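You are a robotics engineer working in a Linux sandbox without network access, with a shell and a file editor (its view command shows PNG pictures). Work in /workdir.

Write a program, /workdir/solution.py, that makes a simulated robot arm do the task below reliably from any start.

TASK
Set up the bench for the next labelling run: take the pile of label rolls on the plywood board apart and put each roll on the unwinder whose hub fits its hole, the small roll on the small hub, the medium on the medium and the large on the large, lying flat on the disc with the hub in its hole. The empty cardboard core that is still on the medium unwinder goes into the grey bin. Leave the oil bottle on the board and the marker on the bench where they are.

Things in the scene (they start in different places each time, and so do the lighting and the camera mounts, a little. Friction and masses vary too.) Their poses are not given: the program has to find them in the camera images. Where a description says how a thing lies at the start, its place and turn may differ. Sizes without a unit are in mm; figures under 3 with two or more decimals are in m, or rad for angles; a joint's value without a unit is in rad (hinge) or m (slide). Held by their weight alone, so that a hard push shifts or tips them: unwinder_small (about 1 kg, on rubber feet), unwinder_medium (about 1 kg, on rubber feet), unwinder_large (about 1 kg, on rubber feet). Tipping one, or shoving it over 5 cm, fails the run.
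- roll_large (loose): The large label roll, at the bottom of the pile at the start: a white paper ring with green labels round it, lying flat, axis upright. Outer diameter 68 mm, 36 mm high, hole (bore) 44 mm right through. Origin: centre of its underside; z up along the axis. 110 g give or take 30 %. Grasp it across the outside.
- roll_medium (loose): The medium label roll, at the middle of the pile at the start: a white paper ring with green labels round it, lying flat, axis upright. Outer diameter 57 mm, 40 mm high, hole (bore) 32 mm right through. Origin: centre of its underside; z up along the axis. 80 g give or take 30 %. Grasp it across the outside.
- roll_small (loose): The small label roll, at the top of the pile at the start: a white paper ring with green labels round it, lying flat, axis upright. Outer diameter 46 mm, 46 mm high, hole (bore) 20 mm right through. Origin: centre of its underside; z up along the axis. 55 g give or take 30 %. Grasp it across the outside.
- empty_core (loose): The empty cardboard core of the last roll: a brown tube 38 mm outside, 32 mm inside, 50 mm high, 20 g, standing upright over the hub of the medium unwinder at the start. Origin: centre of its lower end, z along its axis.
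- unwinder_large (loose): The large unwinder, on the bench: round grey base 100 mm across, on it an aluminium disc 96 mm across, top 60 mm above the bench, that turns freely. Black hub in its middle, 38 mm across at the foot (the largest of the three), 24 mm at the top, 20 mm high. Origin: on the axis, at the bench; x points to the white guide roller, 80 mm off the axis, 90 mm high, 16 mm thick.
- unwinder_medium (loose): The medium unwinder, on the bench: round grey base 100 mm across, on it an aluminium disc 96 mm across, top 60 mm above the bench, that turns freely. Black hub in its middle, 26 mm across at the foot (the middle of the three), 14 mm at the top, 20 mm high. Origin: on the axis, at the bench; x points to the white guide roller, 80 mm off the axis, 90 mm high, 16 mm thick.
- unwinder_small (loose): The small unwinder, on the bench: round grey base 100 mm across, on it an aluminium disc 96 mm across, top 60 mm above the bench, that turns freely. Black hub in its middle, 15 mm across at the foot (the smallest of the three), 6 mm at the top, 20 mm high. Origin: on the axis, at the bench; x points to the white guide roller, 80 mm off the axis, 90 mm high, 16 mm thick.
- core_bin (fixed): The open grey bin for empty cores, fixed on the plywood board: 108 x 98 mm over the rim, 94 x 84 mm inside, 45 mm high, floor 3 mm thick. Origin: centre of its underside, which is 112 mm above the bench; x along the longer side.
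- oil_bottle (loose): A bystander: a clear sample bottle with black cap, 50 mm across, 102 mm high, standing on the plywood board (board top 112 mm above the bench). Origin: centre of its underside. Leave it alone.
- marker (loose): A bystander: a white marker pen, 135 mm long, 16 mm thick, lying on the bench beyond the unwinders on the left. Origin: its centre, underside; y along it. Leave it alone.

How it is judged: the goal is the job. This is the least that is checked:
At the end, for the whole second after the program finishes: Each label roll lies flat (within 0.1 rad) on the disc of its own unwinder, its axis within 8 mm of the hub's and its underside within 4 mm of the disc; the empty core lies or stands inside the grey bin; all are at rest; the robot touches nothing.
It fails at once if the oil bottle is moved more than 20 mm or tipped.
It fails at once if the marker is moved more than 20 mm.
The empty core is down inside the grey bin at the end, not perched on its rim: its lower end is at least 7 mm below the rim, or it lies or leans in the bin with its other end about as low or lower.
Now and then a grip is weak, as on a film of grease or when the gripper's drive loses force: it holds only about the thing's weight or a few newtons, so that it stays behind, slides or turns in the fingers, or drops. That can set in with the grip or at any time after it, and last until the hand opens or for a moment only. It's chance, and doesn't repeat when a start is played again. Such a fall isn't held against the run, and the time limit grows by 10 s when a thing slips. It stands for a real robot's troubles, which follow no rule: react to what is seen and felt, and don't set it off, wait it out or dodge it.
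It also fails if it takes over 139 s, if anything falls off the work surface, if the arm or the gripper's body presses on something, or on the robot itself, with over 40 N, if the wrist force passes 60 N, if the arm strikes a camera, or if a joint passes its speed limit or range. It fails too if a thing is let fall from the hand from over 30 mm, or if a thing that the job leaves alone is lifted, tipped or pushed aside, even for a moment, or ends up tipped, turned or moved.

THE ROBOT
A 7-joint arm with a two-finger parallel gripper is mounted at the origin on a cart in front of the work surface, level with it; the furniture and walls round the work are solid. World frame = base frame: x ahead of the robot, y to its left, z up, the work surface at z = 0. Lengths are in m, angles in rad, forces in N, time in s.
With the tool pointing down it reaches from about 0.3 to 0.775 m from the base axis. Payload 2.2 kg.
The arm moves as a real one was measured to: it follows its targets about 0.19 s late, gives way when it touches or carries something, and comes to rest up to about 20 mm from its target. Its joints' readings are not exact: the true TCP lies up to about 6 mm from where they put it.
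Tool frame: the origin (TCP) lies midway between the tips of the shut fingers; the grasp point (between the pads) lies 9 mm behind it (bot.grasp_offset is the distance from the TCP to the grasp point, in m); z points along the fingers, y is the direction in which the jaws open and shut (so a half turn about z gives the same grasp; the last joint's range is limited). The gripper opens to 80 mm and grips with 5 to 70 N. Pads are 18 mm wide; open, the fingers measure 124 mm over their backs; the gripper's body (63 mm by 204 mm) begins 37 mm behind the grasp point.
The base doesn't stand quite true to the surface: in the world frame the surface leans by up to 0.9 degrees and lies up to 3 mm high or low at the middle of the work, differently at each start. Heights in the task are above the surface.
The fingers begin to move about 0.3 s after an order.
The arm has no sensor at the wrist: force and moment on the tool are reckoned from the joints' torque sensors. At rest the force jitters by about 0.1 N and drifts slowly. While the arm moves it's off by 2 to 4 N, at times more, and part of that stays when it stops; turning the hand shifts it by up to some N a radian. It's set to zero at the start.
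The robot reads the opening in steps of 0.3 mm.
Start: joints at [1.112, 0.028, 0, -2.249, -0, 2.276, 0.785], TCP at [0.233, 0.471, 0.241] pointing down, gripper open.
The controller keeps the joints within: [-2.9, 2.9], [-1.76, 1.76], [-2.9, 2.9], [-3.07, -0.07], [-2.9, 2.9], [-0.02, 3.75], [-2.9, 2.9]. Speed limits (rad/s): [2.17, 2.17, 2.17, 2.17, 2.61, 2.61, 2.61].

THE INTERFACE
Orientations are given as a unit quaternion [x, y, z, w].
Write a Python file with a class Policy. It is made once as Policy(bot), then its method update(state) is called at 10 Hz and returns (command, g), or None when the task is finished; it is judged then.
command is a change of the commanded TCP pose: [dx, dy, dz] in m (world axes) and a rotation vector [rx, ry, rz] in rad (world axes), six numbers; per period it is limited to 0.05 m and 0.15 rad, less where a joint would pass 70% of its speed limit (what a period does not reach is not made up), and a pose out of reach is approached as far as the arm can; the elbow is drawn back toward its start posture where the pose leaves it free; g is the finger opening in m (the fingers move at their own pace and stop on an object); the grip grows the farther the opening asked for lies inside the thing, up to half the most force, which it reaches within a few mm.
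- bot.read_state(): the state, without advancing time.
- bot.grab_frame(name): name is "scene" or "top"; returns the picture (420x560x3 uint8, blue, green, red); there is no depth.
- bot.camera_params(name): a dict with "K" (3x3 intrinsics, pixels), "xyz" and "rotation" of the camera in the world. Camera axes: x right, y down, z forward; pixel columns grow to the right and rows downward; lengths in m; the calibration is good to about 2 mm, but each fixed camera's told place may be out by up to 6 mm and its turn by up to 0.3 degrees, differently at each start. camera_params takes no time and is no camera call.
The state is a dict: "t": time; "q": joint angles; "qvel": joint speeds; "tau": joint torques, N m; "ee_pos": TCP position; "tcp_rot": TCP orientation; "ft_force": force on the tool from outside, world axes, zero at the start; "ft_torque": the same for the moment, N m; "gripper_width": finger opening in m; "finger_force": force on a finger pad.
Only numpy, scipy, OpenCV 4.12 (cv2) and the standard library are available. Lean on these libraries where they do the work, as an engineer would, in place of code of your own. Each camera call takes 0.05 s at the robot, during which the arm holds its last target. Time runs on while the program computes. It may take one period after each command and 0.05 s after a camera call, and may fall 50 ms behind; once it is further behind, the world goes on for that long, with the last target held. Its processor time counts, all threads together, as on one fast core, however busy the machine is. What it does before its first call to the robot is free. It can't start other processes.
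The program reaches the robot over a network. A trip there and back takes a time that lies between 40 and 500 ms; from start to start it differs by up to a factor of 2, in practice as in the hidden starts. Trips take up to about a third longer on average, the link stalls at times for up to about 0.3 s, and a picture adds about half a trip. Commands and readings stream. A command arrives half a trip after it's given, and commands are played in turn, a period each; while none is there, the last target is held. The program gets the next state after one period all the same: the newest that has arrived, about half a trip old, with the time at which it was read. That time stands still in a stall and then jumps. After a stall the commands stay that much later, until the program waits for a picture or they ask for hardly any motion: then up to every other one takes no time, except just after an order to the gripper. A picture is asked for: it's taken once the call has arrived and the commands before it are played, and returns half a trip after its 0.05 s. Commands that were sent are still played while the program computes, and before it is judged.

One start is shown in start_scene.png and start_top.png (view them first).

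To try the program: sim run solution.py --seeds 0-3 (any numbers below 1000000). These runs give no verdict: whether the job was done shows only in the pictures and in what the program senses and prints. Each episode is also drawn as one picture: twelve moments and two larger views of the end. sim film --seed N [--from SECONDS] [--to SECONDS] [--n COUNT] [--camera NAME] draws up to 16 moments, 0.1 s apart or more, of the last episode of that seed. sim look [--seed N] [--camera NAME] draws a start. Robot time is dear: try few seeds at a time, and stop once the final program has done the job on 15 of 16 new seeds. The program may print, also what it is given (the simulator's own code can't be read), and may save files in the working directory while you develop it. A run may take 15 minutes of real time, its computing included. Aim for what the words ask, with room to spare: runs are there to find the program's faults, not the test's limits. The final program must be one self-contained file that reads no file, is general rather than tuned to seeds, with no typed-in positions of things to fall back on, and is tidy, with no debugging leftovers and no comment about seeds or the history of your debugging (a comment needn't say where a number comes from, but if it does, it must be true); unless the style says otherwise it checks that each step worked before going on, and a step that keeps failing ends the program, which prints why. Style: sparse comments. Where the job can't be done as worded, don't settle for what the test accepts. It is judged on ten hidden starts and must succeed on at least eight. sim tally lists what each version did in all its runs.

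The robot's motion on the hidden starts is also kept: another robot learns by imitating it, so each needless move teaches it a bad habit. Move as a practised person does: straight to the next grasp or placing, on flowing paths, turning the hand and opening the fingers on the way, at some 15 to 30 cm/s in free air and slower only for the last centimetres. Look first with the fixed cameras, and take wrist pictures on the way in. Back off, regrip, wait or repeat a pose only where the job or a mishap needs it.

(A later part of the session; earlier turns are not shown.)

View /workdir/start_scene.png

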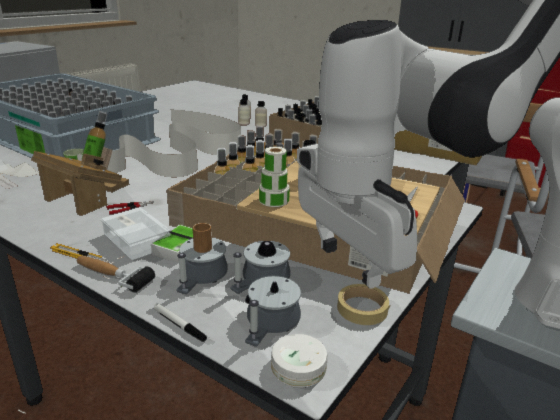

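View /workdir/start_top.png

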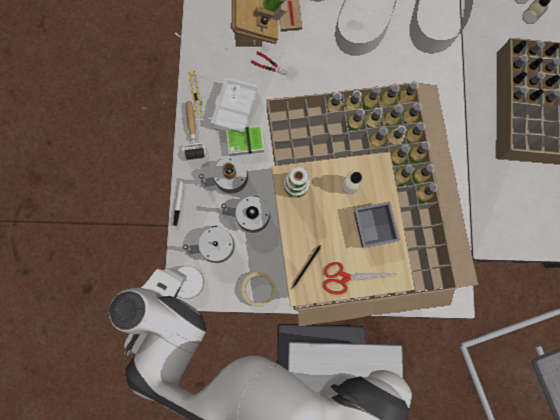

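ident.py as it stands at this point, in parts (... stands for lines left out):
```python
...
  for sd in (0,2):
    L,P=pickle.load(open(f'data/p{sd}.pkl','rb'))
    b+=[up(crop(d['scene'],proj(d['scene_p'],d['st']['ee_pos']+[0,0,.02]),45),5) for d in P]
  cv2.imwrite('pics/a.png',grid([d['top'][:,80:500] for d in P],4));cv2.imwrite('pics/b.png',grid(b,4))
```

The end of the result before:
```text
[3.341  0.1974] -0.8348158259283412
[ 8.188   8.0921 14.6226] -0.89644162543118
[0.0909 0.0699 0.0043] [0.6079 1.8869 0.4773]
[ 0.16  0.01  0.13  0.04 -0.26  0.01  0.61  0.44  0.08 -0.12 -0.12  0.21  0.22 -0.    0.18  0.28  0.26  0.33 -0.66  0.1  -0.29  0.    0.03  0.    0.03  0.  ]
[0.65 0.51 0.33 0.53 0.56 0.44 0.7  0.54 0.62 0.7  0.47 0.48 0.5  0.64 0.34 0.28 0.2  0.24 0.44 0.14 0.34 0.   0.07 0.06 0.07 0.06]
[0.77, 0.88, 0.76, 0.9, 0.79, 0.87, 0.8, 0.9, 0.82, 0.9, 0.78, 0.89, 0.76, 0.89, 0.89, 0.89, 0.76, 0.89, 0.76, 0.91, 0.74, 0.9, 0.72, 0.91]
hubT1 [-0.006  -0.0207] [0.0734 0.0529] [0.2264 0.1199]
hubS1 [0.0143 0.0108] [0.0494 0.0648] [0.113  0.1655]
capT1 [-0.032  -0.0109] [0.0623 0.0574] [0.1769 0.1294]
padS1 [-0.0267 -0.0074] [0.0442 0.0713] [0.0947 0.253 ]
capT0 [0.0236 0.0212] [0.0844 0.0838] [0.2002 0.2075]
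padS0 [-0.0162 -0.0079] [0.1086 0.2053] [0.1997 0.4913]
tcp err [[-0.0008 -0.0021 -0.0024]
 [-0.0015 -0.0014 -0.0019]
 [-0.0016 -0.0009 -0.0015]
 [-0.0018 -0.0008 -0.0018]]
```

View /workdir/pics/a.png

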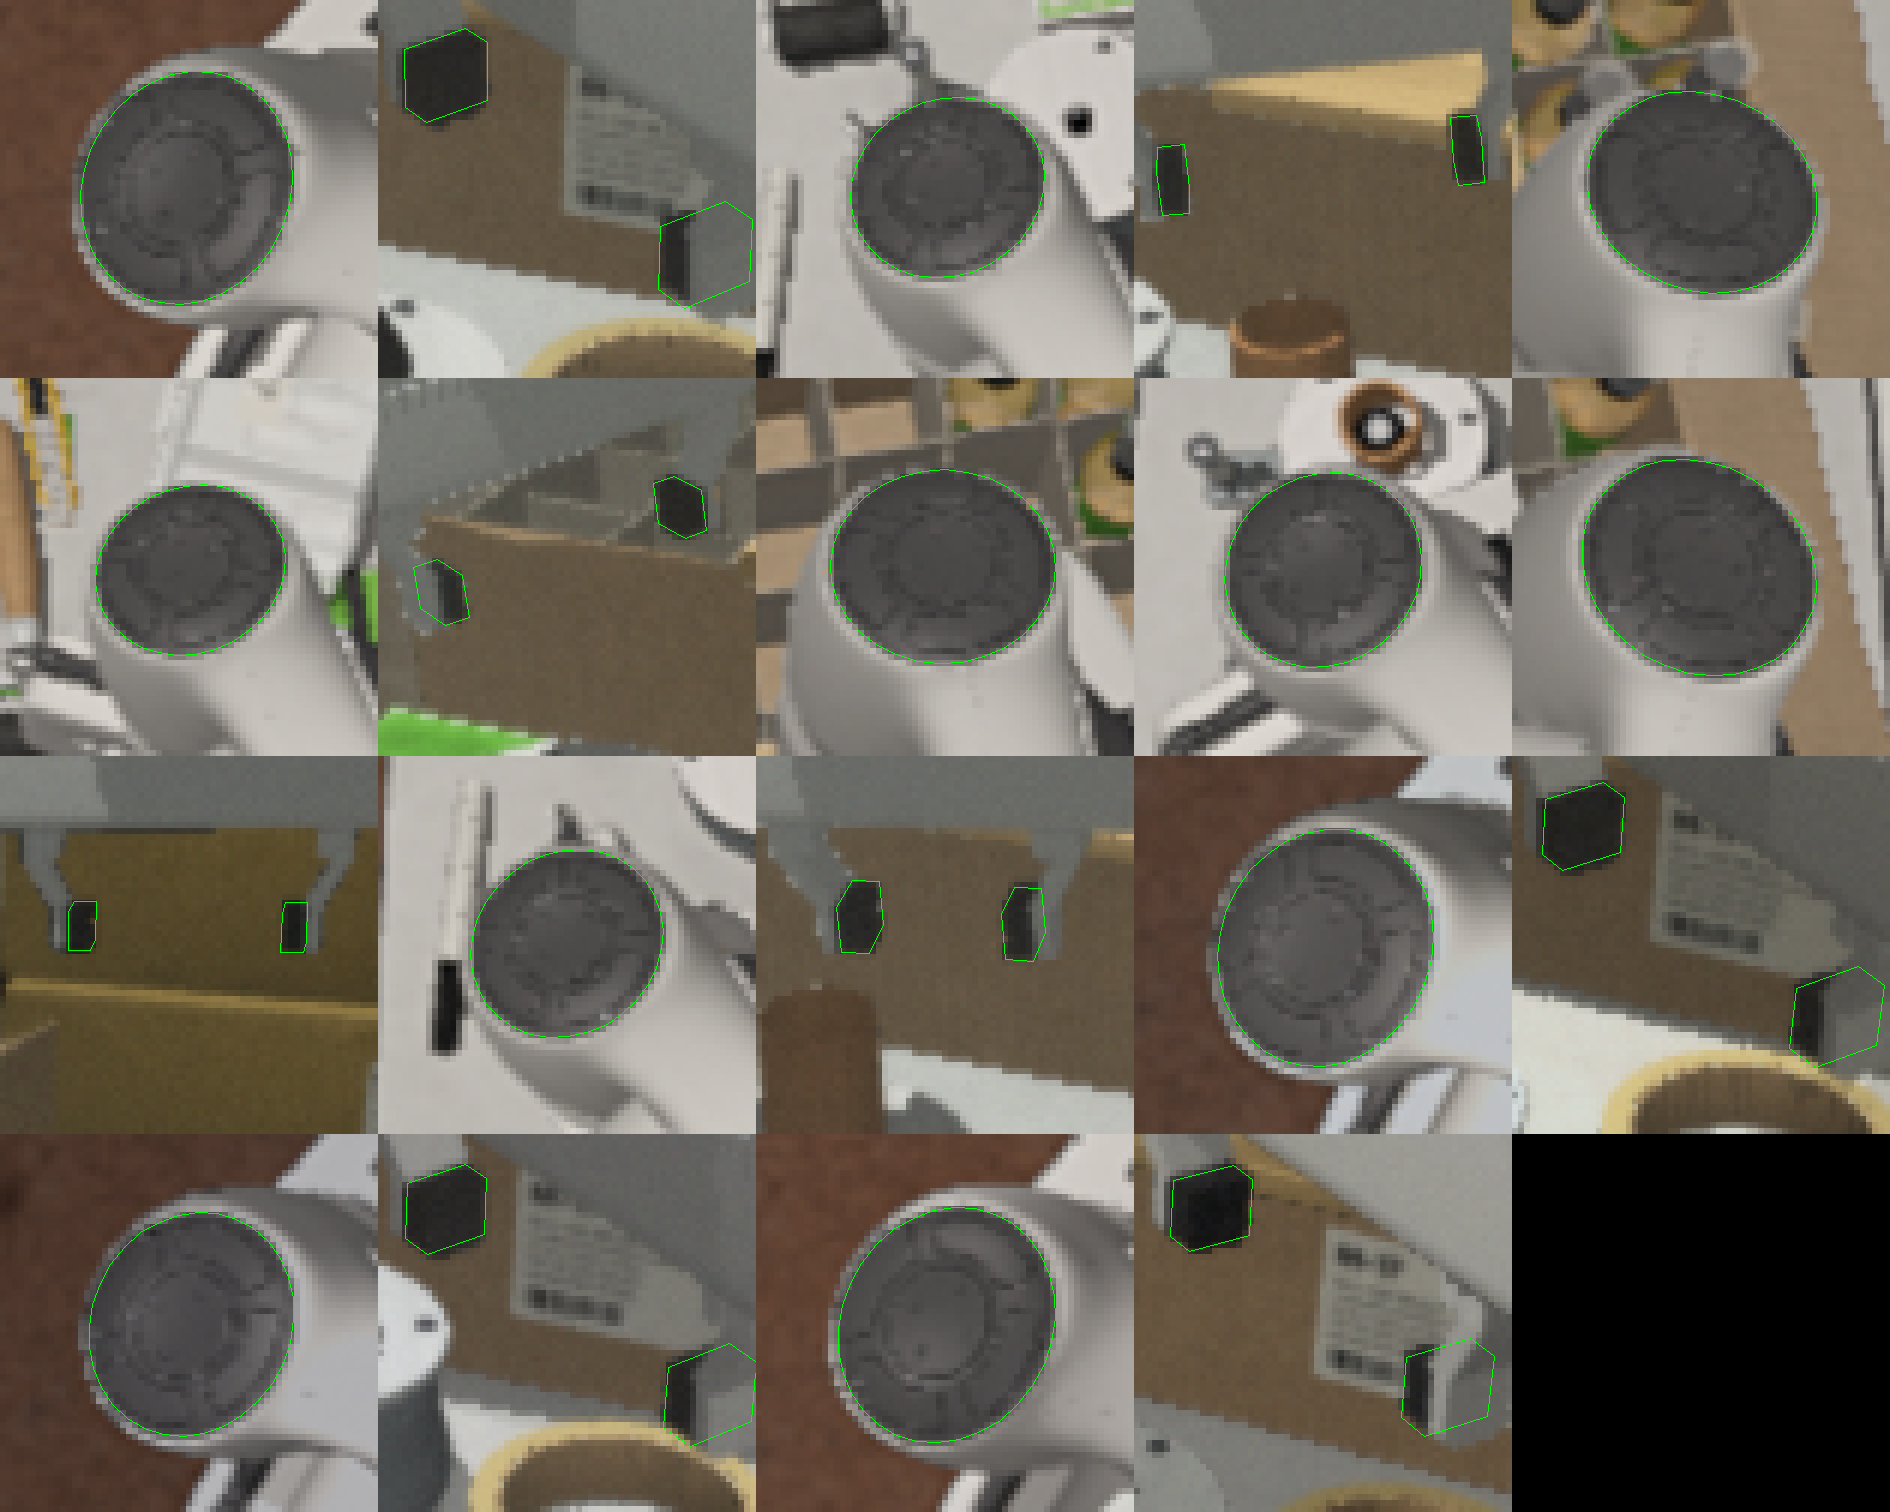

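```bash
cd /workdir; python3 - <<'E'
s=open('part_vision.py').read()
s=s.replace("from scipy.ndimage import gaussian_filter1d\n","").replace("import approx_fprime","import approx_fprime, differential_evolution")
s=s.replace('''(0.088, 0, 1)]
''','''(0.088, 0, 1)]
TOOL_LENGTH = 0.2192
JOINT_LOW = np.array([-2.9, -1.76, -2.9, -3.07, -2.9, -0.02, -2.9])
JOINT_HIGH = np.array([2.9, 1.76, 2.9, -0.07, 2.9, 3.75, 2.9])
JOINT_DRAG = np.array([0.002, 0.004, 0.001, 0.004, 0.006, 0.016, 0.012])  # lag from friction
# The dark round cap on the wrist, in the frame of the sixth link.
CAP_CENTRE, CAP_AXIS, CAP_RADIUS = np.array([0.090, 0.072, 0.002]), np.array([0.2, 0.98, 0]), 0.0334

PERIOD, FULL_OPEN, ATTEMPTS = 0.1, 0.08, 4
SPEED, ACCELERATION, TURN_RATE = 0.28, 0.7, 1.0
LOOKOUT = np.array([0.27, -0.19, 0.33])  # the arm hides nothing of the work from here
''')
s=s.replace('''# Looks of surfaces as (brightness, tint, green, red); NaN is "don't care".
NAN = np.nan
ANY = (NAN, NAN, NAN, NAN)
WHITE, GREY, BLACK = (1, 0, 0, 0), (0.5, 0, 0, 0), (0.15, NAN, 0, 0)
NEUTRAL, TINTED = (NAN, 0, 0, 0), (NAN, 1, 0, NAN)
BROWN, LABEL = (0.4, 1, 0, 0.8), (0.35, 0.8, 0.7, 0)
''','''
def look(bright=np.nan, tint=np.nan, green=np.nan, red=np.nan, dark=np.nan):
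    """How a surface shows in the channels of a Picture; NaN is "don't care"."""
    return bright, tint, green, red, dark


ANY, NEUTRAL, TINTED = look(), look(tint=0, green=0, red=0), look(tint=1, green=0)
WHITE, GREY, BLACK = look(1, 0, 0, 0), look(0.4, 0, 0, 0), look(0.15, green=0, red=0)
BROWN, LABEL = look(0.4, 1, 0, 0.8), look(0.35, 0.8, 0.7, 0)


class Mishap(Exception):
    """A step did not work and may be tried again."""


class GiveUp(Exception):
    """The job cannot go on."""
''')
s=s.replace("(0.35, 0, 0, 0)","GREY").replace("(0.85, 0.2, 0, 0)","look(0.85, 0.2, 0, 0)").replace("(0.6, 0, 0, 0)","look(0.6, 0, 0, 0)")
s=s.replace("BIN_HEIGHT))), look)","BIN_HEIGHT))), paint)").replace("for (x, y), look in","for (x, y), paint in").replace("[look for _, look in model]","[paint for _, paint in model]")
s=s.replace('''        self.looks = cv2.merge([np.minimum((b + g + r) / 3, 1.1),''','''        bright = (b + g + r) / 3
        self.looks = cv2.merge([np.minimum(bright, 1.1),''').replace("0.08, 0.28)])","0.08, 0.28),\n                                0.1 / (bright + 0.1)])")
a=s.index("def pile_model");b=s.index("def bottle_model")
s=s[:a]+'''def standing_model(top, name):
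    radius, bore, height = SIZES[name]
    side = cone(top, radius, radius, -height)
    if name == "core":
        return [(cone(top, radius + 0.006, radius + 0.006, -height), look(red=0)),
                (side, BROWN), (circle(top, bore), ANY)]
    return [(cone(top, radius + 0.004, radius + 0.004, -height), look(green=0)), (side, LABEL),
            (circle(top, radius), WHITE), (circle(top, bore + 0.0025), look(0.5, 1, 0)),
            (circle(top, bore - 0.001), ANY)]


def pile_model(foot):
    model = [(circle(foot, 0.044), TINTED)]
    for name in ("large", "medium", "small"):
        foot = foot + SIZES[name][2] * UP
        model += standing_model(foot, name)[1:3]
    return model + [(circle(foot, SIZES["small"][1] + 0.002), BROWN)]


def roller_model(foot, yaw):
    turn = Rotation.from_euler("z", yaw)
    return [(foot + turn.apply(box((0.06, 0.105), (-0.026, 0.026), (0,))), WHITE),
            (foot + turn.apply(box((0.06, 0.092), (-0.013, 0.013), (0, 0.008))), GREY),
            (cone(foot + turn.apply([0.08, 0, 0]), 0.008, 0.008, 0.09), GREY)]


'''+s[b:]
s=s.replace('''class Camera:''','''def cap_model(centre, axis):
    return [(circle(centre, CAP_RADIUS + 0.0025, axis), look(0.8)),
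            (circle(centre, CAP_RADIUS, axis), look(0.3)),
            (circle(centre, CAP_RADIUS - 0.005, axis), ANY)]


def pads_model(tcp, rotation, width, eye):
    def part(side, half, ys, zs, dark):
        corners = box((-half, half), side * (np.array(ys) + width / 2), zs)
        return tcp + rotation.apply(corners), look(dark=dark)

    near = np.sign(rotation.apply([0, 1, 0]) @ (eye - tcp))
    halo = (0.0112, (-0.003, 0.011), (-0.0192, 0.0016), 0)
    finger = (0.0082, (0.008, 0.013), (-0.0215, -0.0014), 0)
    pad = (0.0082, (0, 0.008), (-0.0162, -0.0014), 0.3)
    return [part(-near, *halo), part(near, *halo), part(-near, *finger),
            part(-near, *pad), part(near, *pad), part(near, *finger)]


class Camera:''')
open('p1.py','w').write(s)
E
cat > p2.py <<'E'


@dataclass
class Spot:
    """A point kept as a top-camera pixel and a height, so it follows the calibration."""
    pixel: np.ndarray
    height: float


class Survey:
    """Kalman filter on the errors of both cameras, the bench plane and the joint readings."""
    PARTS = {"top": slice(0, 6), "scene": slice(6, 12),
             "bench": slice(12, 15), "joints": slice(15, 22)}
    MIDDLE = np.array([0.5, 0.15, 0.0])

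    def __init__(self, bot):
        self.told = {}
        for name in ("top", "scene"):
            told = bot.camera_params(name)
            self.told[name] = Camera(np.array(told["K"]), np.array(told["xyz"]),
                                     Rotation.from_quat(told["rotation"]).as_matrix())
        spread = np.r_[([0.003] * 3 + [0.0025] * 3) * 2, 0.002, 0.008, 0.008, [0.002] * 7]
        self.errors, self.covariance = np.zeros(len(spread)), np.diag(spread ** 2)

    def part(self, name, errors=None):
        return (self.errors if errors is None else errors)[self.PARTS[name]]

    def camera(self, name, errors=None):
        return self.told[name].moved(self.part(name, errors))

    def bench(self, point, errors=None):
        return self.part("bench", errors) @ [1, *(point - self.MIDDLE)[:2]]

    def spot(self, point):
        return Spot(self.camera("top").project(point), point[2] - self.bench(point))

    def point(self, spot, errors=None):
        camera = self.camera("top", errors)
        rough = camera.at_height(spot.pixel, spot.height)
        return camera.at_height(spot.pixel, spot.height + self.bench(rough, errors))

    def observe(self, name, pixel, point_given, noise):
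        def predict(errors):
            return self.camera(name, errors).project(point_given(errors))

        slope = approx_fprime(self.errors, predict, 1e-6)
        surprise = pixel - predict(self.errors)
        inverse = np.linalg.inv(slope @ self.covariance @ slope.T + noise ** 2 * np.eye(2))
        if surprise @ inverse @ surprise < 14:
            gain = self.covariance @ slope.T @ inverse
            self.errors = self.errors + gain @ surprise
            self.covariance = self.covariance - gain @ slope @ self.covariance

    def refresh(self, picture):
        picture.camera = self.camera(picture.name)
        return picture

    def observe_hand(self, picture, state, reach):
        if picture.name == "top":
            link = link_frames(state["q"])[5]
            anchor = link[:3] @ [*CAP_CENTRE, 1]
            model, least, noise = cap_model(anchor, link[:3, :3] @ CAP_AXIS), 0.6, 0.25
        else:
            anchor, least, noise = state["ee_pos"], 0.78, 0.4
            model = pads_model(anchor, Rotation.from_quat(state["tcp_rot"]),
                               state["gripper_width"], picture.camera.position)
        pixel, score = self.refresh(picture).match(model, anchor, reach)
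        if score > least:
            lever = jacobian(state["q"], anchor)[:3]
            self.observe(picture.name, pixel,
                         lambda errors: anchor + lever @ self.part("joints", errors), noise)

    def observe_spot(self, scene, spot, model_at, least, reach):
        point = self.point(spot)
        pixel, score = self.refresh(scene).match(model_at(point), point, reach)
        if score > least:
            self.observe("scene", pixel, lambda errors: self.point(spot, errors), 0.4)


def hand_rotation(yaw, pitch=0.0):
    return Rotation.from_euler("ZYX", [yaw, pitch, np.pi])


def hand_points(width):
    """Points on the fingers, the gripper's body and the wrist bracket, in the tool frame."""
    fingers = [box((-0.01, 0.01), side * (width / 2 + np.array(ys)), (z,)) for side in (-1, 1)
               for ys, z in (((0.002, 0.013), 0), ((0.015,), -0.018), ((0.022,), -0.033))]
    body = box(np.linspace(-0.0315, 0.0315, 4), np.linspace(-0.102, 0.102, 13), (-0.046, -0.09))
    return np.vstack(fingers + [body, box((-0.045, 0.09), (-0.03, 0, 0.03), (-0.13,))])


def solve_joints(tcp, rotation, q, rest):
    """Joint angles for a pose, or None if it is out of reach or near a joint limit."""
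    flange = (rotation * Rotation.from_euler("z", np.pi / 4)).as_matrix()
    for _ in range(16):
        frame = link_frames(q)[-1]
        point = frame[:3] @ [0, 0, TOOL_LENGTH, 1]
        miss = np.r_[tcp - point, cv2.Rodrigues(flange @ frame[:3, :3].T)[0].ravel()]
        slope, pull = jacobian(q, point), 0.15 * (rest - q)
        step = pull + np.linalg.pinv(slope) @ (miss - slope @ pull)
        q = q + step / max(1, np.abs(step).max() / 0.5)
    inside = np.all(q > JOINT_LOW + 0.15) and np.all(q < JOINT_HIGH - 0.15) and q[3] < -0.7
    return q if inside and np.linalg.norm(miss) < 0.005 else None


class Terrain:
    """Height map of what the hand has to keep clear of."""
    CELL, CORNER, SHAPE = 0.005, np.array([0.0, -0.5]), (200, 250)

    def __init__(self, heights):
        self.heights = heights.astype(np.float32)
        self.grown = {}

    @staticmethod
    def disc(radius):
        size = 2 * round(radius / Terrain.CELL) + 1
        return cv2.getStructuringElement(cv2.MORPH_ELLIPSE, (size, size))

    @classmethod
    def cells(cls, points):
        index = np.rint((points[..., :2] - cls.CORNER) / cls.CELL).astype(int)
        return tuple(np.moveaxis(np.clip(index, 0, np.array(cls.SHAPE) - 1), -1, 0))

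    @classmethod
    def from_picture(cls, top, on_board):
        """The board, the bottle crate under it and the flat clutter on the bench."""
        def plan_view(z):
            xy = np.moveaxis(np.indices(cls.SHAPE), 0, -1) * cls.CELL + cls.CORNER
            pixels = top.camera.project(np.dstack([xy, np.full(cls.SHAPE, z)]))
            return cv2.split(cv2.remap(top.looks[..., :2].copy(), pixels.astype(np.float32),
                                       None, cv2.INTER_LINEAR))

        def region(mask):
            labels = cv2.connectedComponents(cv2.morphologyEx(mask, cv2.MORPH_OPEN, cls.disc(0.02)))[1]
            around = labels[cls.cells(circle(on_board, 0.07))]
            return binary_fill_holes(labels == np.bincount(around, around > 0).argmax()).astype(np.uint8)

        bright, tint = plan_view(0.01)
        tinted = (plan_view(BOARD_Z)[1] > 0.5).astype(np.uint8)
        crate = region(cv2.morphologyEx(tinted, cv2.MORPH_CLOSE, cls.disc(0.015)))
        board = region(tinted & (plan_view(BOARD_Z)[0] > 0.65))
        cv2.fillConvexPoly(board, cv2.convexHull(cv2.findNonZero(board)), 1)
        bottles = cv2.erode(crate, cls.disc(0.03)) > cv2.dilate(board, cls.disc(0.02))
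        return cls(np.select([bottles, (crate | board) > 0, (bright < 0.6) | (tint > 0.5)],
                             [BOARD_Z + 0.04, BOARD_Z, 0.02]))

    def add(self, outline, height):
        layer = np.zeros_like(self.heights)
        corners = np.stack(self.cells(outline)[::-1], axis=1).astype(np.int32)
        cv2.fillConvexPoly(layer, cv2.convexHull(corners), float(height))
        self.heights, self.grown = np.maximum(self.heights, layer), {}

    def gap(self, points, margin):
        """Least height of each set of points above anything within margin of it."""
        if margin not in self.grown:
            self.grown[margin] = cv2.dilate(self.heights, self.disc(margin))
        return (points[..., 2] - self.grown[margin][self.cells(points)]).min(axis=-1)

    def crowding(self, points):
        return sum(weight * max(0.0, room - self.gap(points, margin))
                   for margin, room, weight in ((0.0, 0.003, 600), (0.01, 0.008, 150),
                                                (0.02, 0.015, 40), (0.035, 0.0, 10)))

    def arc(self, start, leave, end, arrive, turns, shape):
        """The shortest clear curve that leaves and arrives along the given directions."""
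        s = np.linspace(0, 1, len(turns))[:, None]
        offsets = shape @ turns.as_matrix().transpose(0, 2, 1)
        chord = start + (end - start) * s * s * (3 - 2 * s)
        away = np.minimum(*(np.linalg.norm((chord - p)[:, :2], axis=1) for p in (start, end)))
        least = min(0.05, 0.4 * np.linalg.norm((end - start)[:2]))
        rises = least + np.array([0, 0.02, 0.045, 0.08, 0.12, 0.17, 0.24])

        def cost(curve):
            points = curve[:, None] + offsets
            short = np.maximum(np.minimum(0.035, 0.6 * away) - self.gap(points, 0.01),
                               np.minimum(0.025, 0.6 * away) - self.gap(points, 0.035))
            length = np.linalg.norm(np.diff(curve, axis=0), axis=1).sum()
            return length + 10 * np.max(short[away > 0.012], initial=0)

        return min((chord + 3 * s * (1 - s) * ((1 - s) * a * leave + s * b * arrive)
                    for a in rises for b in rises), key=cost)


def pace(points, turns, limits):
    """Sample a path once a period within the speed, acceleration and turning limits."""
    steps = np.diff(points, axis=0)
    angles = (turns[1:] * turns[:-1].inv()).magnitude()
    lengths = np.hypot(np.linalg.norm(steps, axis=1), 0.05 * angles) + 1e-7
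    bends = np.linalg.norm(np.gradient(steps / lengths[:, None], axis=0), axis=1) / lengths
    speeds = np.r_[0.02, np.min([limits[1:], np.sqrt(ACCELERATION / (bends + 1e-6)),
                                 TURN_RATE * lengths / (angles + 1e-9)], axis=0)]
    along = np.r_[0, np.cumsum(lengths)]
    speeds = np.sqrt((speeds ** 2 + 2 * ACCELERATION * np.abs(along[:, None] - along)).min(axis=1))
    times = np.r_[0, np.cumsum(2 * lengths / (speeds[1:] + speeds[:-1]))]
    ticks = np.linspace(0, times[-1], int(np.ceil(times[-1] / PERIOD)) + 1)[1:]
    return zip(make_interp_spline(times, points, k=1)(ticks), Slerp(times, turns)(ticks))


class Arm:
    """Makes the true TCP follow a reference pose. Motions are generators of commands."""
    DELAY, LAG = 2, 0.21

    def __init__(self, state, survey):
        self.survey, self.rest = survey, np.array(state["q"])
        self.forces = deque(maxlen=8)
        self.sense(state)
        self.goal, self.goal_rotation = self.position, self.rotation
        self.sent = deque([(self.position, self.rotation)] * 6, maxlen=6)
        self.trim, self.drag = np.zeros(6), np.zeros(7)
        self.leads = deque([np.zeros(6)] * 6, maxlen=6)
        self.opening, self.held_width = FULL_OPEN, None

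    def sense(self, state):
        self.state, self.width = state, state["gripper_width"]
        self.slope = jacobian(state["q"], state["ee_pos"])
        self.position = state["ee_pos"] + self.slope[:3] @ self.survey.part("joints")
        self.rotation = Rotation.from_quat(state["tcp_rot"])
        self.twist = self.slope @ state["qvel"]
        self.forces.append(np.array(state["ft_force"]))

    def usual_force(self):
        return np.median(self.forces, axis=0)

    def step(self, goal=None, rotation=None, correct=True):
        goal = self.goal if goal is None else goal
        rotation = self.goal_rotation if rotation is None else rotation
        if correct:
            self.compensate(np.r_[goal - self.goal, (rotation * self.goal_rotation.inv()).as_rotvec()])
        else:
            self.leads.append(self.leads[-1])
        offset = self.trim + self.leads[-1]
        target = goal + offset[:3], Rotation.from_rotvec(offset[3:]) * rotation
        last = self.sent[-1]
        self.sent.append(target)
        self.goal, self.goal_rotation = goal, rotation
        yield np.r_[target[0] - last[0], (target[1] * last[1].inv()).as_rotvec()], self.opening
        if self.held_width and self.width < self.held_width - 0.006:
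            self.held_width = None
            raise Mishap("it slipped out of the fingers")

    def compensate(self, change):
        """Lead each joint by its friction lag, and trim away the error that remains."""
        pull = 0.045 * (self.rest - self.state["q"])
        turn = pull + np.linalg.pinv(self.slope) @ (change - self.slope @ pull)
        self.drag = np.clip(self.drag + np.clip(turn / 0.002, -0.7, 0.7), -1, 1)
        position, rotation = self.sent[-self.DELAY]
        error = np.r_[position - self.position, (rotation * self.rotation.inv()).as_rotvec()]
        error -= self.LAG * self.twist + self.leads[-self.DELAY] + self.trim
        for part, slow, most in ((slice(0, 3), 0.02, 0.006), (slice(3, 6), 0.08, 0.02)):
            # Along the motion the error is mostly network jitter.
            rate = self.twist[part] / slow
            across = error[part] - rate * (rate @ error[part]) / (1 + rate @ rate)
            gain = 0.5 / (1 + (np.linalg.norm(self.twist[:3]) / 0.1) ** 4)
            self.trim[part] += gain * np.clip(across, -most, most)
        self.leads.append(self.slope @ (JOINT_DRAG * self.drag))

    def hold(self, periods=1):
        for _ in range(periods):
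            yield from self.step(correct=False)

    def give_way(self):
        yield from self.step(self.goal + np.clip(self.position - self.goal, -0.025, 0.025),
                             correct=False)

    def travel(self, end, rotation, terrain, shape, lift=0.0, opening=None):
        """Back straight out by lift, arc over the terrain and come in along the fingers."""
        leave, arrive = (UP if self.held_width else -r.apply(UP) for r in (self.goal_rotation, rotation))
        start, above = self.goal + lift * leave, end + 0.015 * arrive
        share = ramp(np.linspace(0, 1, 40), 0.1, 0.85)
        turns = Slerp([0, 1], Rotation.concatenate([self.goal_rotation, rotation]))(share)
        arc = terrain.arc(start, leave, above, arrive, turns, shape)
        points = np.vstack([np.linspace(self.goal, start, 5)[:-1], arc, np.linspace(above, end, 5)[1:]])
        turns = turns[np.clip(np.arange(len(points)) - 4, 0, len(arc) - 1)]
        limits = np.r_[[0.12] * 4, [SPEED] * (len(arc) - 1), np.linspace(0.07, 0.04, 5)]
        origin = self.goal
        for point, turn in pace(points, turns, limits):
            if opening and np.linalg.norm(self.position - origin) >= lift / 2:
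                self.opening = opening
            yield from self.step(point, turn)
            if np.linalg.norm(self.forces[-1] - self.usual_force()) > 16:
                yield from self.give_way()
                yield from self.give_way()
                raise Mishap("the hand ran into something")

    def line_up(self, direction, tolerance):
        for _ in range(15):
            miss = self.goal - self.position - self.LAG * self.twist[:3]
            if np.linalg.norm(np.cross(miss, direction)) < tolerance:
                return
            yield from self.step()

    def advance(self, end, speed, limit, beyond=0.0):
        """Go straight to end and creep on by beyond; stop and return True on a touch."""
        direction, usual = unit(end - self.goal), self.usual_force()
        for _ in range(60):
            left = (end - self.goal) @ direction
            stride = min(np.clip(0.6 * left, 0.015 * PERIOD, speed * PERIOD), left + beyond)
            free = (usual - self.forces[-1]) @ direction < limit / 2
            near = beyond and (end - self.position) @ direction < 0.012
            yield from self.step(self.goal + stride * direction, correct=free and not near)
            if (usual - self.forces[-1]) @ direction > limit:
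                ahead = max(0.0, (self.goal - self.position) @ direction - 0.001)
                yield from self.step(self.goal - ahead * direction, correct=False)
                return True
            if (end - self.position) @ direction < (0.001 - beyond if beyond else 0.007) and stride < 1e-6:
                break
        return False

    def await_fingers(self, start):
        for _ in range(16):
            before, then = self.width, self.state["t"]
            yield from self.hold()
            stopped = abs(self.width - before) < 0.0007 and self.state["t"] > then + PERIOD / 2
            if abs(self.width - self.opening) < 0.003 or stopped and abs(self.width - start) > 0.002:
                return
E
cat > p3.py <<'E'


@dataclass
class Thing:
    """A roll or the core: the centre of its upper end, and its axis towards that end."""
    name: str
    top: Spot
    axis: np.ndarray
    seen: bool = True
    placed: bool = False

    def __post_init__(self):
        self.radius, self.bore, self.height = SIZES[self.name]


class Policy:
    def __init__(self, bot):
        cv2.setNumThreads(1)
        self.bot, self.survey = bot, Survey(bot)
        self.arm, self.lift = None, 0.0
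        self.job = self.run()

    def update(self, state):
        if self.arm is None:
            self.arm = Arm(state, self.survey)
        self.arm.sense(state)
        try:
            return next(self.job, None)
        except GiveUp as reason:
            print(f"Stopped: {reason}")
            return None

    def run(self):
        self.survey_bench()
        for thing in self.things.values():
            try:
                yield from self.pick(thing)
                yield from self.place(thing)
            except Mishap as m:
                print(thing.name, m, self.arm.state["t"])
                yield from self.arm.travel(LOOKOUT, self.arm.goal_rotation, self.terrain(), hand_points(.08), .02)
                self.picture("top"); self.picture("scene")
                return
        yield from self.arm.travel(self.arm.goal + .08 * UP, self.arm.goal_rotation, self.terrain(), hand_points(.08), .03)
        self.picture("top"); self.picture("scene")

    # Seeing

    def picture(self, name):
        return Picture(name, self.bot.grab_frame(name), self.survey.camera(name))

    def survey_bench(self):
        survey = self.survey
        top, scene = self.picture("top"), self.picture("scene")
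        for picture in (top, scene):
            survey.observe_hand(picture, self.arm.state, 13)
        taken = []

        def find(what, model_at, height, least):
            middle = survey.MIDDLE + height * UP
            for score, place in survey.refresh(top).search(model_at, middle, 120):
                if score > least and all(np.linalg.norm((place - p)[:2]) > 0.05 for p in taken):
                    taken.append(place)
                    return place
            raise GiveUp(f"cannot find the {what}")

        self.hubs = {}
        for name in ("medium", "large", "small"):
            foot = find(f"{name} unwinder", partial(unwinder_model, name=name), DISC_Z, 0.5)
            self.hubs[name] = Spot(top.camera.project(foot), DISC_Z)
        bottle = find("oil bottle", bottle_model, BOARD_Z, 0.5)
        pile = find("pile of rolls", pile_model, BOARD_Z, 0.45)
        rough = find("bin", partial(bin_model, yaw=0), BOARD_Z, 0.4)
        (pixel, _), self.bin_yaw = max(((top.match(bin_model(rough, yaw), rough, 6), yaw)
                                        for yaw in np.arange(0, np.pi, 0.1)), key=lambda fit: fit[0][1])
        self.bin = Spot(pixel, BOARD_Z)

        def standing(name, foot, rise):
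            return Thing(name, Spot(top.camera.project(foot + rise * UP), foot[2] + rise), UP)

        self.things = {"core": standing("core", taken[0], SIZES["core"][2])}
        rise = sum(SIZES[name][2] for name in HUB_RADII)
        for name in HUB_RADII:
            self.things[name] = standing(name, pile, rise)
            rise -= SIZES[name][2]
        for name in ("core", "small"):
            self.sight(self.things[name], top)
        for name in ("large", "small"):
            self.survey_hub(name, top, scene)
        self.map_fixtures(survey.refresh(top), survey.refresh(scene), pile, bottle)

    def survey_hub(self, name, top, scene):
        foot, model_at = self.survey.point(self.hubs[name]), partial(hub_model, name=name)
        pixel, score = self.survey.refresh(top).match(model_at(foot), foot, 12, strict=1.0)
        if score > 0.7:
            self.hubs[name] = Spot(pixel, DISC_Z)
            self.survey.observe_spot(scene, self.hubs[name], model_at, 0.85, 10)

    def map_fixtures(self, top, scene, pile, bottle):
        self.fixtures = Terrain.from_picture(top, pile)
        self.fixtures.add(circle(bottle, BOTTLE_RADIUS + 0.004), BOARD_Z + BOTTLE_HEIGHT + 0.004)
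        foot, turn = self.survey.point(self.bin), Rotation.from_euler("z", self.bin_yaw)
        corners = turn.apply(np.c_[[(1, 1), (1, -1), (-1, -1), (-1, 1)] * BIN_HALF, np.zeros(4)])
        for wall in np.stack([corners, np.roll(corners, 1, axis=0)], axis=1):
            self.fixtures.add(foot + np.vstack([wall, 0.92 * wall]), BOARD_Z + BIN_HEIGHT)
        for name, spot in self.hubs.items():
            foot = self.survey.point(spot) - DISC_Z * UP
            rollers = (roller_model(foot, yaw) for yaw in np.arange(0, 2 * np.pi, 0.17))
            roller = max(rollers, key=lambda m: top.scores(m, 1).max() + scene.scores(m, 1).max())
            self.fixtures.add(roller[-1][0], 0.09)
            self.fixtures.add(circle(foot, 0.05), DISC_Z)
            self.fixtures.add(circle(foot, HUB_RADII[name][0]), DISC_Z + HUB_HEIGHT)

    def sight(self, thing, picture):
        """Look for the thing standing about where it should be, and note where it is."""
        top = self.survey.point(thing.top)
        pixel, score = self.survey.refresh(picture).match(standing_model(top, thing.name), top, 5, 1.0)
        seen = picture.camera.at_height(pixel, top[2])
        self.note("sight", thing.name, picture.name, score, (seen - top) * 1000)
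        if score < 0.55 or np.linalg.norm(seen - top) > 0.012:
            return False
        thing.top = Spot(self.survey.spot(seen).pixel, thing.top.height)
        return True

    def note(self, *a): pass

    # Planning

    def outline(self, thing):
        return cone(self.survey.point(thing.top), thing.radius, thing.radius, -thing.height, thing.axis)

    def terrain(self, without=None):
        terrain = Terrain(self.fixtures.heights)
        for thing in self.things.values():
            if thing is not without:
                outline = self.outline(thing)
                terrain.add(outline, outline[:, 2].max())
        return terrain

    def best_pose(self, poses, terrain, width):
        """Of (tcp, rotation, ...) options, one with room, little turning and the jaws in view."""
        shape, eye = hand_points(width), self.survey.camera("scene").position

        def hand_cost(pose):
            tcp, rotation = pose[:2]
            end_on = rotation.apply([0, 1, 0]) @ unit(eye - tcp)
            turn = (rotation * self.arm.goal_rotation.inv()).magnitude()
            return terrain.crowding(tcp + rotation.apply(shape)) + 0.4 * turn + 0.8 * end_on ** 2

        best, least = None, np.inf
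        for cost, pose in sorted(((hand_cost(pose), pose) for pose in poses), key=lambda item: item[0]):
            if cost >= least:
                break
            q = solve_joints(*pose[:2], self.arm.state["q"], self.arm.rest)
            if q is None or abs(q[6] - self.arm.state["q"][6]) > 2.8:
                continue
            cost += terrain.crowding(cone(link_frames(q)[5, :3, 3], 0.11, 0.06, -0.07))
            if cost < least:
                best, least = pose, cost
        if best is None:
            raise GiveUp("the arm cannot reach there")
        self.note("pose", best[0], best[1].as_euler("ZYX")[:2], least, [terrain.gap(best[0] + best[1].apply(shape), m) for m in (0.0, .01, .02)])
        return best

    def grasps(self, thing):
        """Options (tcp, rotation, pitch of the hand with which the thing is then set down)."""
        top = self.survey.point(thing.top)
        depth = self.bot.grasp_offset + min(0.36 * thing.height, 0.016)
        return [(top - depth * UP, hand_rotation(yaw), 0.0) for yaw in YAWS]

    # Handling

    def pick(self, thing):
        arm, survey = self.arm, self.survey
        width = min(FULL_OPEN, 2 * thing.radius + 0.026)
        tcp, rotation, self.pitch = self.best_pose(self.grasps(thing), self.terrain(thing), width)
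        inward = rotation.apply(UP)
        depth = ((tcp - self.outline(thing)) @ inward).max()
        yield from arm.travel(tcp - (depth + 0.004) * inward, rotation, self.terrain(),
                              hand_points(width), self.lift, width)
        yield from arm.line_up(inward, 0.002 if thing.name == "large" else 0.0035)
        self.lift = depth + 0.005
        if (yield from arm.advance(tcp, 0.06, 8)):
            raise Mishap("the fingers landed on something")
        arm.opening = 2 * thing.radius - 0.012
        yield from arm.step()
        scene = self.picture("scene")
        survey.observe_hand(scene, self.bot.read_state(), 4)
        top = self.picture("top")
        survey.observe_hand(top, self.bot.read_state(), 6)
        if thing.name == "core":
            small = self.things["small"]
            survey.observe_spot(scene, small.top, partial(standing_model, name="small"), 0.6, 5)
        for other in self.things.values():
            if other.placed:
                self.sight(other, scene); self.sight(other, top)
        yield from arm.await_fingers(width)
        self.note("grip", arm.width, arm.state["finger_force"], (arm.position - tcp) * 1000)
        if abs(arm.width - 2 * thing.radius) > 0.004:
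            raise Mishap("the fingers did not close on it")
        arm.held_width = arm.width
        centre = survey.point(thing.top) - thing.height / 2 * thing.axis
        self.in_hand = arm.rotation.inv().apply(centre - arm.position) * [1, 0, 1]
        self.lift = HUB_HEIGHT + 0.008 if thing.name == "core" else 0.012

    def place(self, thing):
        arm, survey, terrain = self.arm, self.survey, self.terrain(thing)
        core = thing.name == "core"
        seat = survey.point(self.bin) + BIN_FLOOR * UP if core else survey.point(self.hubs[thing.name])
        centre = seat + thing.height / 2 * UP
        width = min(FULL_OPEN, 2 * thing.radius + 0.016)
        rotations = [hand_rotation(yaw, self.pitch) for yaw in YAWS]
        tcp, rotation = self.best_pose([(centre - r.apply(self.in_hand), r) for r in rotations],
                                       terrain, width)
        load = arm.rotation.inv().apply(self.outline(thing)[::4] - arm.position)
        mouth = (BIN_HEIGHT - 0.01 if core else HUB_HEIGHT + 0.005)
        yield from arm.travel(tcp + mouth * UP, rotation, terrain,
                              np.vstack([hand_points(arm.width), load]), self.lift)
        yield from arm.line_up(UP, 0.008 if core else 0.002)
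        touched = yield from arm.advance(tcp, 0.06 if core else 0.04, 4, beyond=0.008)
        self.note("placed", touched, (arm.position - tcp) * 1000, self.in_hand * 1000)
        arm.held_width, arm.opening = None, width
        yield from arm.hold()
        top = self.picture("top")
        survey.observe_hand(top, self.bot.read_state(), 6)
        scene = self.picture("scene")
        thing.top, thing.placed = survey.spot(seat + thing.height * UP), True
        if core:
            self.survey_hub("medium", top, scene)
        self.sight(thing, scene)
        for other in self.things.values():
            if not other.placed:
                self.sight(other, scene); self.sight(other, top)
                break
        yield from arm.await_fingers(2 * thing.radius)
        self.lift = 0.03
E
sed -i 's/^from dataclasses import dataclass/&\nfrom functools import partial/; s/^from scipy.optimize.*/from scipy.interpolate import make_interp_spline\nfrom scipy.ndimage import binary_fill_holes\n&/; s/import Rotation$/import Rotation, Slerp/; s/^LOOKOUT.*/&\nYAWS = np.linspace(-np.pi, np.pi, 36, endpoint=False)/' p1.py
cat > wrap.py <<'E'

import pickle, time, traceback
np.set_printoptions(precision=3,suppress=True,linewidth=200)
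class Spy:
    def __init__(s,b): s.b=b; s.pics=[]; s.grasp_offset=b.grasp_offset; s.pol=None
    def camera_params(s,n): return s.b.camera_params(n)
    def read_state(s): return s.b.read_state()
    def grab_frame(s,n):
        f=s.b.grab_frame(n); s.pics.append(dict(name=n,im=f,st=s.b.read_state(),err=s.pol.survey.errors.copy(),k=len(s.pol.log))); return f
Base=Policy
_obs=Survey.observe
NOTES=[]
def obs(self,name,pixel,pg,noise):
    NOTES.append('      obs %s %s %s'%(name,pg(self.errors),pixel-self.camera(name).project(pg(self.errors)))); _obs(self,name,pixel,pg,noise)
Survey.observe=obs
class Policy(Base):
    def __init__(s,bot):
        s.log=[]; b=Spy(bot); b.pol=s; Base.__init__(s,b)
    def note(s,*a): NOTES.append('%5.1f '%s.arm.state['t']+' '.join('%.3f'%x if isinstance(x,(float,np.floating)) else str(np.array(x) if isinstance(x,list) else x) for x in a))
    def update(s,st):
        try: r=Base.update(s,st)
        except Exception: print(traceback.format_exc()); r=None
        g=s.job; ph=[]
        while g is not None: ph.append(g.__name__); g=g.gi_yieldfrom
        s.log.append(dict(st=st,pos=s.arm.position,goal=s.arm.goal,grot=s.arm.goal_rotation.as_quat(),trim=s.arm.trim.copy(),lead=s.arm.leads[-1],g=s.arm.opening,ph=ph,held=s.arm.held_width))
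        if r is None:
            P={n:s.bot.camera_params(n) for n in ('top','scene')}
            k='%d'%(abs(hash(tuple(np.round(P['top']['xyz'],6))))%10**8)
            pickle.dump(dict(log=s.log,pics=s.bot.pics,P=P,notes=NOTES),open('/workdir/data/r_%s.pkl'%k,'wb')); print('KEY',k)
        return r
E
cat > go.sh <<'E'
cd /workdir; cat p1.py p2.py p3.py wrap.py $2 > dev.py; sim run dev.py --seeds $1 > r.log; grep -v -e KEY -e printed: r.log
python3 - <<'P'
import re,os
for blk in re.split(r'(?m)^(?=seed \d+:)',open('r.log').read()):
    m=re.match(r'seed (\d+):.*?KEY (\d+)',blk,re.S)
    if m: os.rename(f'data/r_{m[2]}.pkl',f'data/r{m[1]}.pkl')
P
E
cat > show.py <<'E'
from u import *
import sys
D=pickle.load(open(f'data/r{sys.argv[1]}.pkl','rb'));L=D['log'];print('\n'.join(D['notes']))
t=[l['st']['t'] for l in L];A=lambda k:np.array([l[k] for l in L]);S=lambda k:np.array([l['st'][k] for l in L])
ph=[next((i for i,n in enumerate(['travel','line_up','advance','await_fingers'],1) if n in l['ph']),0) for l in L]
plot([('pos',t,A('pos')),('err',t,np.clip(A('pos')-A('goal'),-.01,.01)),('phase',t,ph),('trim',t,A('trim')[:,:3]),('rot',t,np.clip((R.from_quat(S('tcp_rot'))*R.from_quat(A('grot')).inv()).as_rotvec(),-.05,.05)),('F',t,S('ft_force')),('w',t,np.c_[A('g'),S('gripper_width'),S('finger_force')/1000]),('v',t,np.linalg.norm(np.gradient(A('goal'),axis=0),axis=1)*10)],'pics/a.png',H=190)
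E
bash go.sh 0-2; python3 show.py 0
```

View /workdir/pics/a.png

```text
seed 0: ran (46.84 s, 1.48 s of it while the program computed)
  peaks (forces smoothed over 0.04 s; joint_speed as a share of its limit): {'wrist_N': 13.4, 'joint_speed': 0.38}
seed 1: ran (43.98 s, 1.42 s of it while the program computed)
  peaks (forces smoothed over 0.04 s; joint_speed as a share of its limit): {'wrist_N': 11.24, 'joint_speed': 0.44}
seed 2: ran (46.21 s, 1.42 s of it while the program computed)
  peaks (forces smoothed over 0.04 s; joint_speed as a share of its limit): {'wrist_N': 14.54, 'joint_speed': 0.52}
seed 0 drawn, picture: /workdir/pics/film_25_0.png
seed 1 drawn, picture: /workdir/pics/film_25_1.png
seed 2 drawn, picture: /workdir/pics/film_25_2.png
3 run
      obs top [0.236 0.473 0.529] [ 0.843 -3.066]
      obs scene [0.233 0.47  0.238] [6.924 1.01 ]
  0.0 sight core top 0.404 [ 0.944 -0.24   0.   ]
  0.0 sight small top 0.690 [-0.857 -2.147  0.   ]
      obs scene [0.362 0.335 0.06 ] [-1.62  -2.822]
      obs scene [0.632 0.328 0.062] [0.648 0.128]
  0.0 pose [0.5   0.349 0.088] [1.571 0.   ] 0.420 [0.028 0.028 0.028]
      obs scene [0.5   0.349 0.081] [0.46  1.009]
      obs top [0.505 0.348 0.371] [ 0.161 -0.161]
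  6.0 grip 0.036 34.884 [-0.35  -0.226 -7.533]
  6.0 pose [ 0.485 -0.088  0.133] [1.571 0.   ] 6.815 [ 0.009 -0.024 -0.024]
 14.9 placed False [-1.232  2.242 -4.343] [ 0.371  0.    -8.123]
      obs top [ 0.487 -0.094  0.419] [-0.016  0.82 ]
      obs scene [0.501 0.351 0.063] [-0.043 -0.226]
 15.0 sight core scene 0.231 [ 18.461 -42.892   0.   ]
 15.0 sight small scene 0.504 [-3.908  7.736  0.   ]
 15.0 sight small top 0.584 [-0.061  0.158  0.   ]
 15.6 pose [0.502 0.02  0.21 ] [1.745 0.   ] 0.139 [0.038 0.021 0.021]
      obs scene [0.5   0.021 0.213] [-0.151  1.026]
      obs top [0.504 0.018 0.503] [-0.082 -0.063]
 18.3 sight core scene 0.272 [ 18.039 -43.288   0.   ]
 18.3 sight core top -0.000 [-13.043 -12.341   0.   ]
 19.0 grip 0.045 34.953 [-1.608 -0.21   1.419]
 19.0 pose [0.632 0.328 0.086] [2.443 0.   ] 0.543 [0.02 0.02 0.02]
 22.6 placed True [ 1.401 -0.898  1.928] [-0.026  0.    -0.556]
      obs top [0.638 0.327 0.379] [ 0.111 -0.038]
 22.6 sight small scene 0.466 [-0.093  0.669  0.   ]
 22.6 sight medium scene 0.582 [-2.776  4.096  0.   ]
 22.6 sight medium top 0.782 [ 2.437 -5.156  0.   ]
 23.3 pose [0.502 0.021 0.166] [2.443 0.   ] 0.384 [0.042 0.009 0.009]
      obs top [0.502 0.017 0.442] [0.075 0.038]
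 27.3 sight core scene 0.098 [ 11.777 -30.554   0.   ]
 27.3 sight core top 0.036 [-3.95   2.361  0.   ]
 27.3 sight small scene 0.551 [0.107 0.434 0.   ]
 27.3 sight small top 0.662 [ 1.59 -1.32  0.  ]
 28.3 grip 0.057 34.981 [ -5.629  -1.974 -15.457]
 28.3 pose [0.499 0.354 0.065] [2.269 0.   ] 1.005 [0.005 0.005 0.005]
 33.0 placed True [-0.521  3.838  0.757] [ -2.913   0.    -18.69 ]
      obs top [0.502 0.354 0.357] [-0.029 -0.149]
 33.1 sight medium scene 0.499 [2.337 3.26  0.   ]
 33.1 sight large scene 0.434 [-3.01   5.854  0.   ]
 33.1 sight large top 0.817 [0.28 1.99 0.  ]
 33.9 pose [0.503 0.024 0.128] [0.524 0.   ] 2.876 [ 0.016  0.016 -0.011]
      obs top [0.51  0.021 0.409] [-0.057  0.035]
 38.6 sight core scene 0.310 [ 18.116 -43.247   0.   ]
 38.6 sight core top 0.118 [ 15.851 -16.162   0.   ]
 38.6 sight small scene 0.537 [-1.784  1.21   0.   ]
 38.6 sight small top 0.733 [ 0.074 -0.045  0.   ]
 38.6 sight medium scene 0.591 [1.841 2.369 0.   ]
 38.6 sight medium top 0.795 [ 0.096 -2.067  0.   ]
 39.3 grip 0.067 34.983 [  0.732  -1.536 -10.109]
 39.3 pose [0.364 0.333 0.068] [1.571 0.   ] 0.949 [0.008 0.008 0.008]
 43.1 placed True [3.418 1.236 0.446] [  0.049  -0.    -13.855]
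      obs top [0.37  0.336 0.36 ] [ 0.027 -0.095]
 43.2 sight large scene 0.521 [3.624 2.777 0.   ]
```

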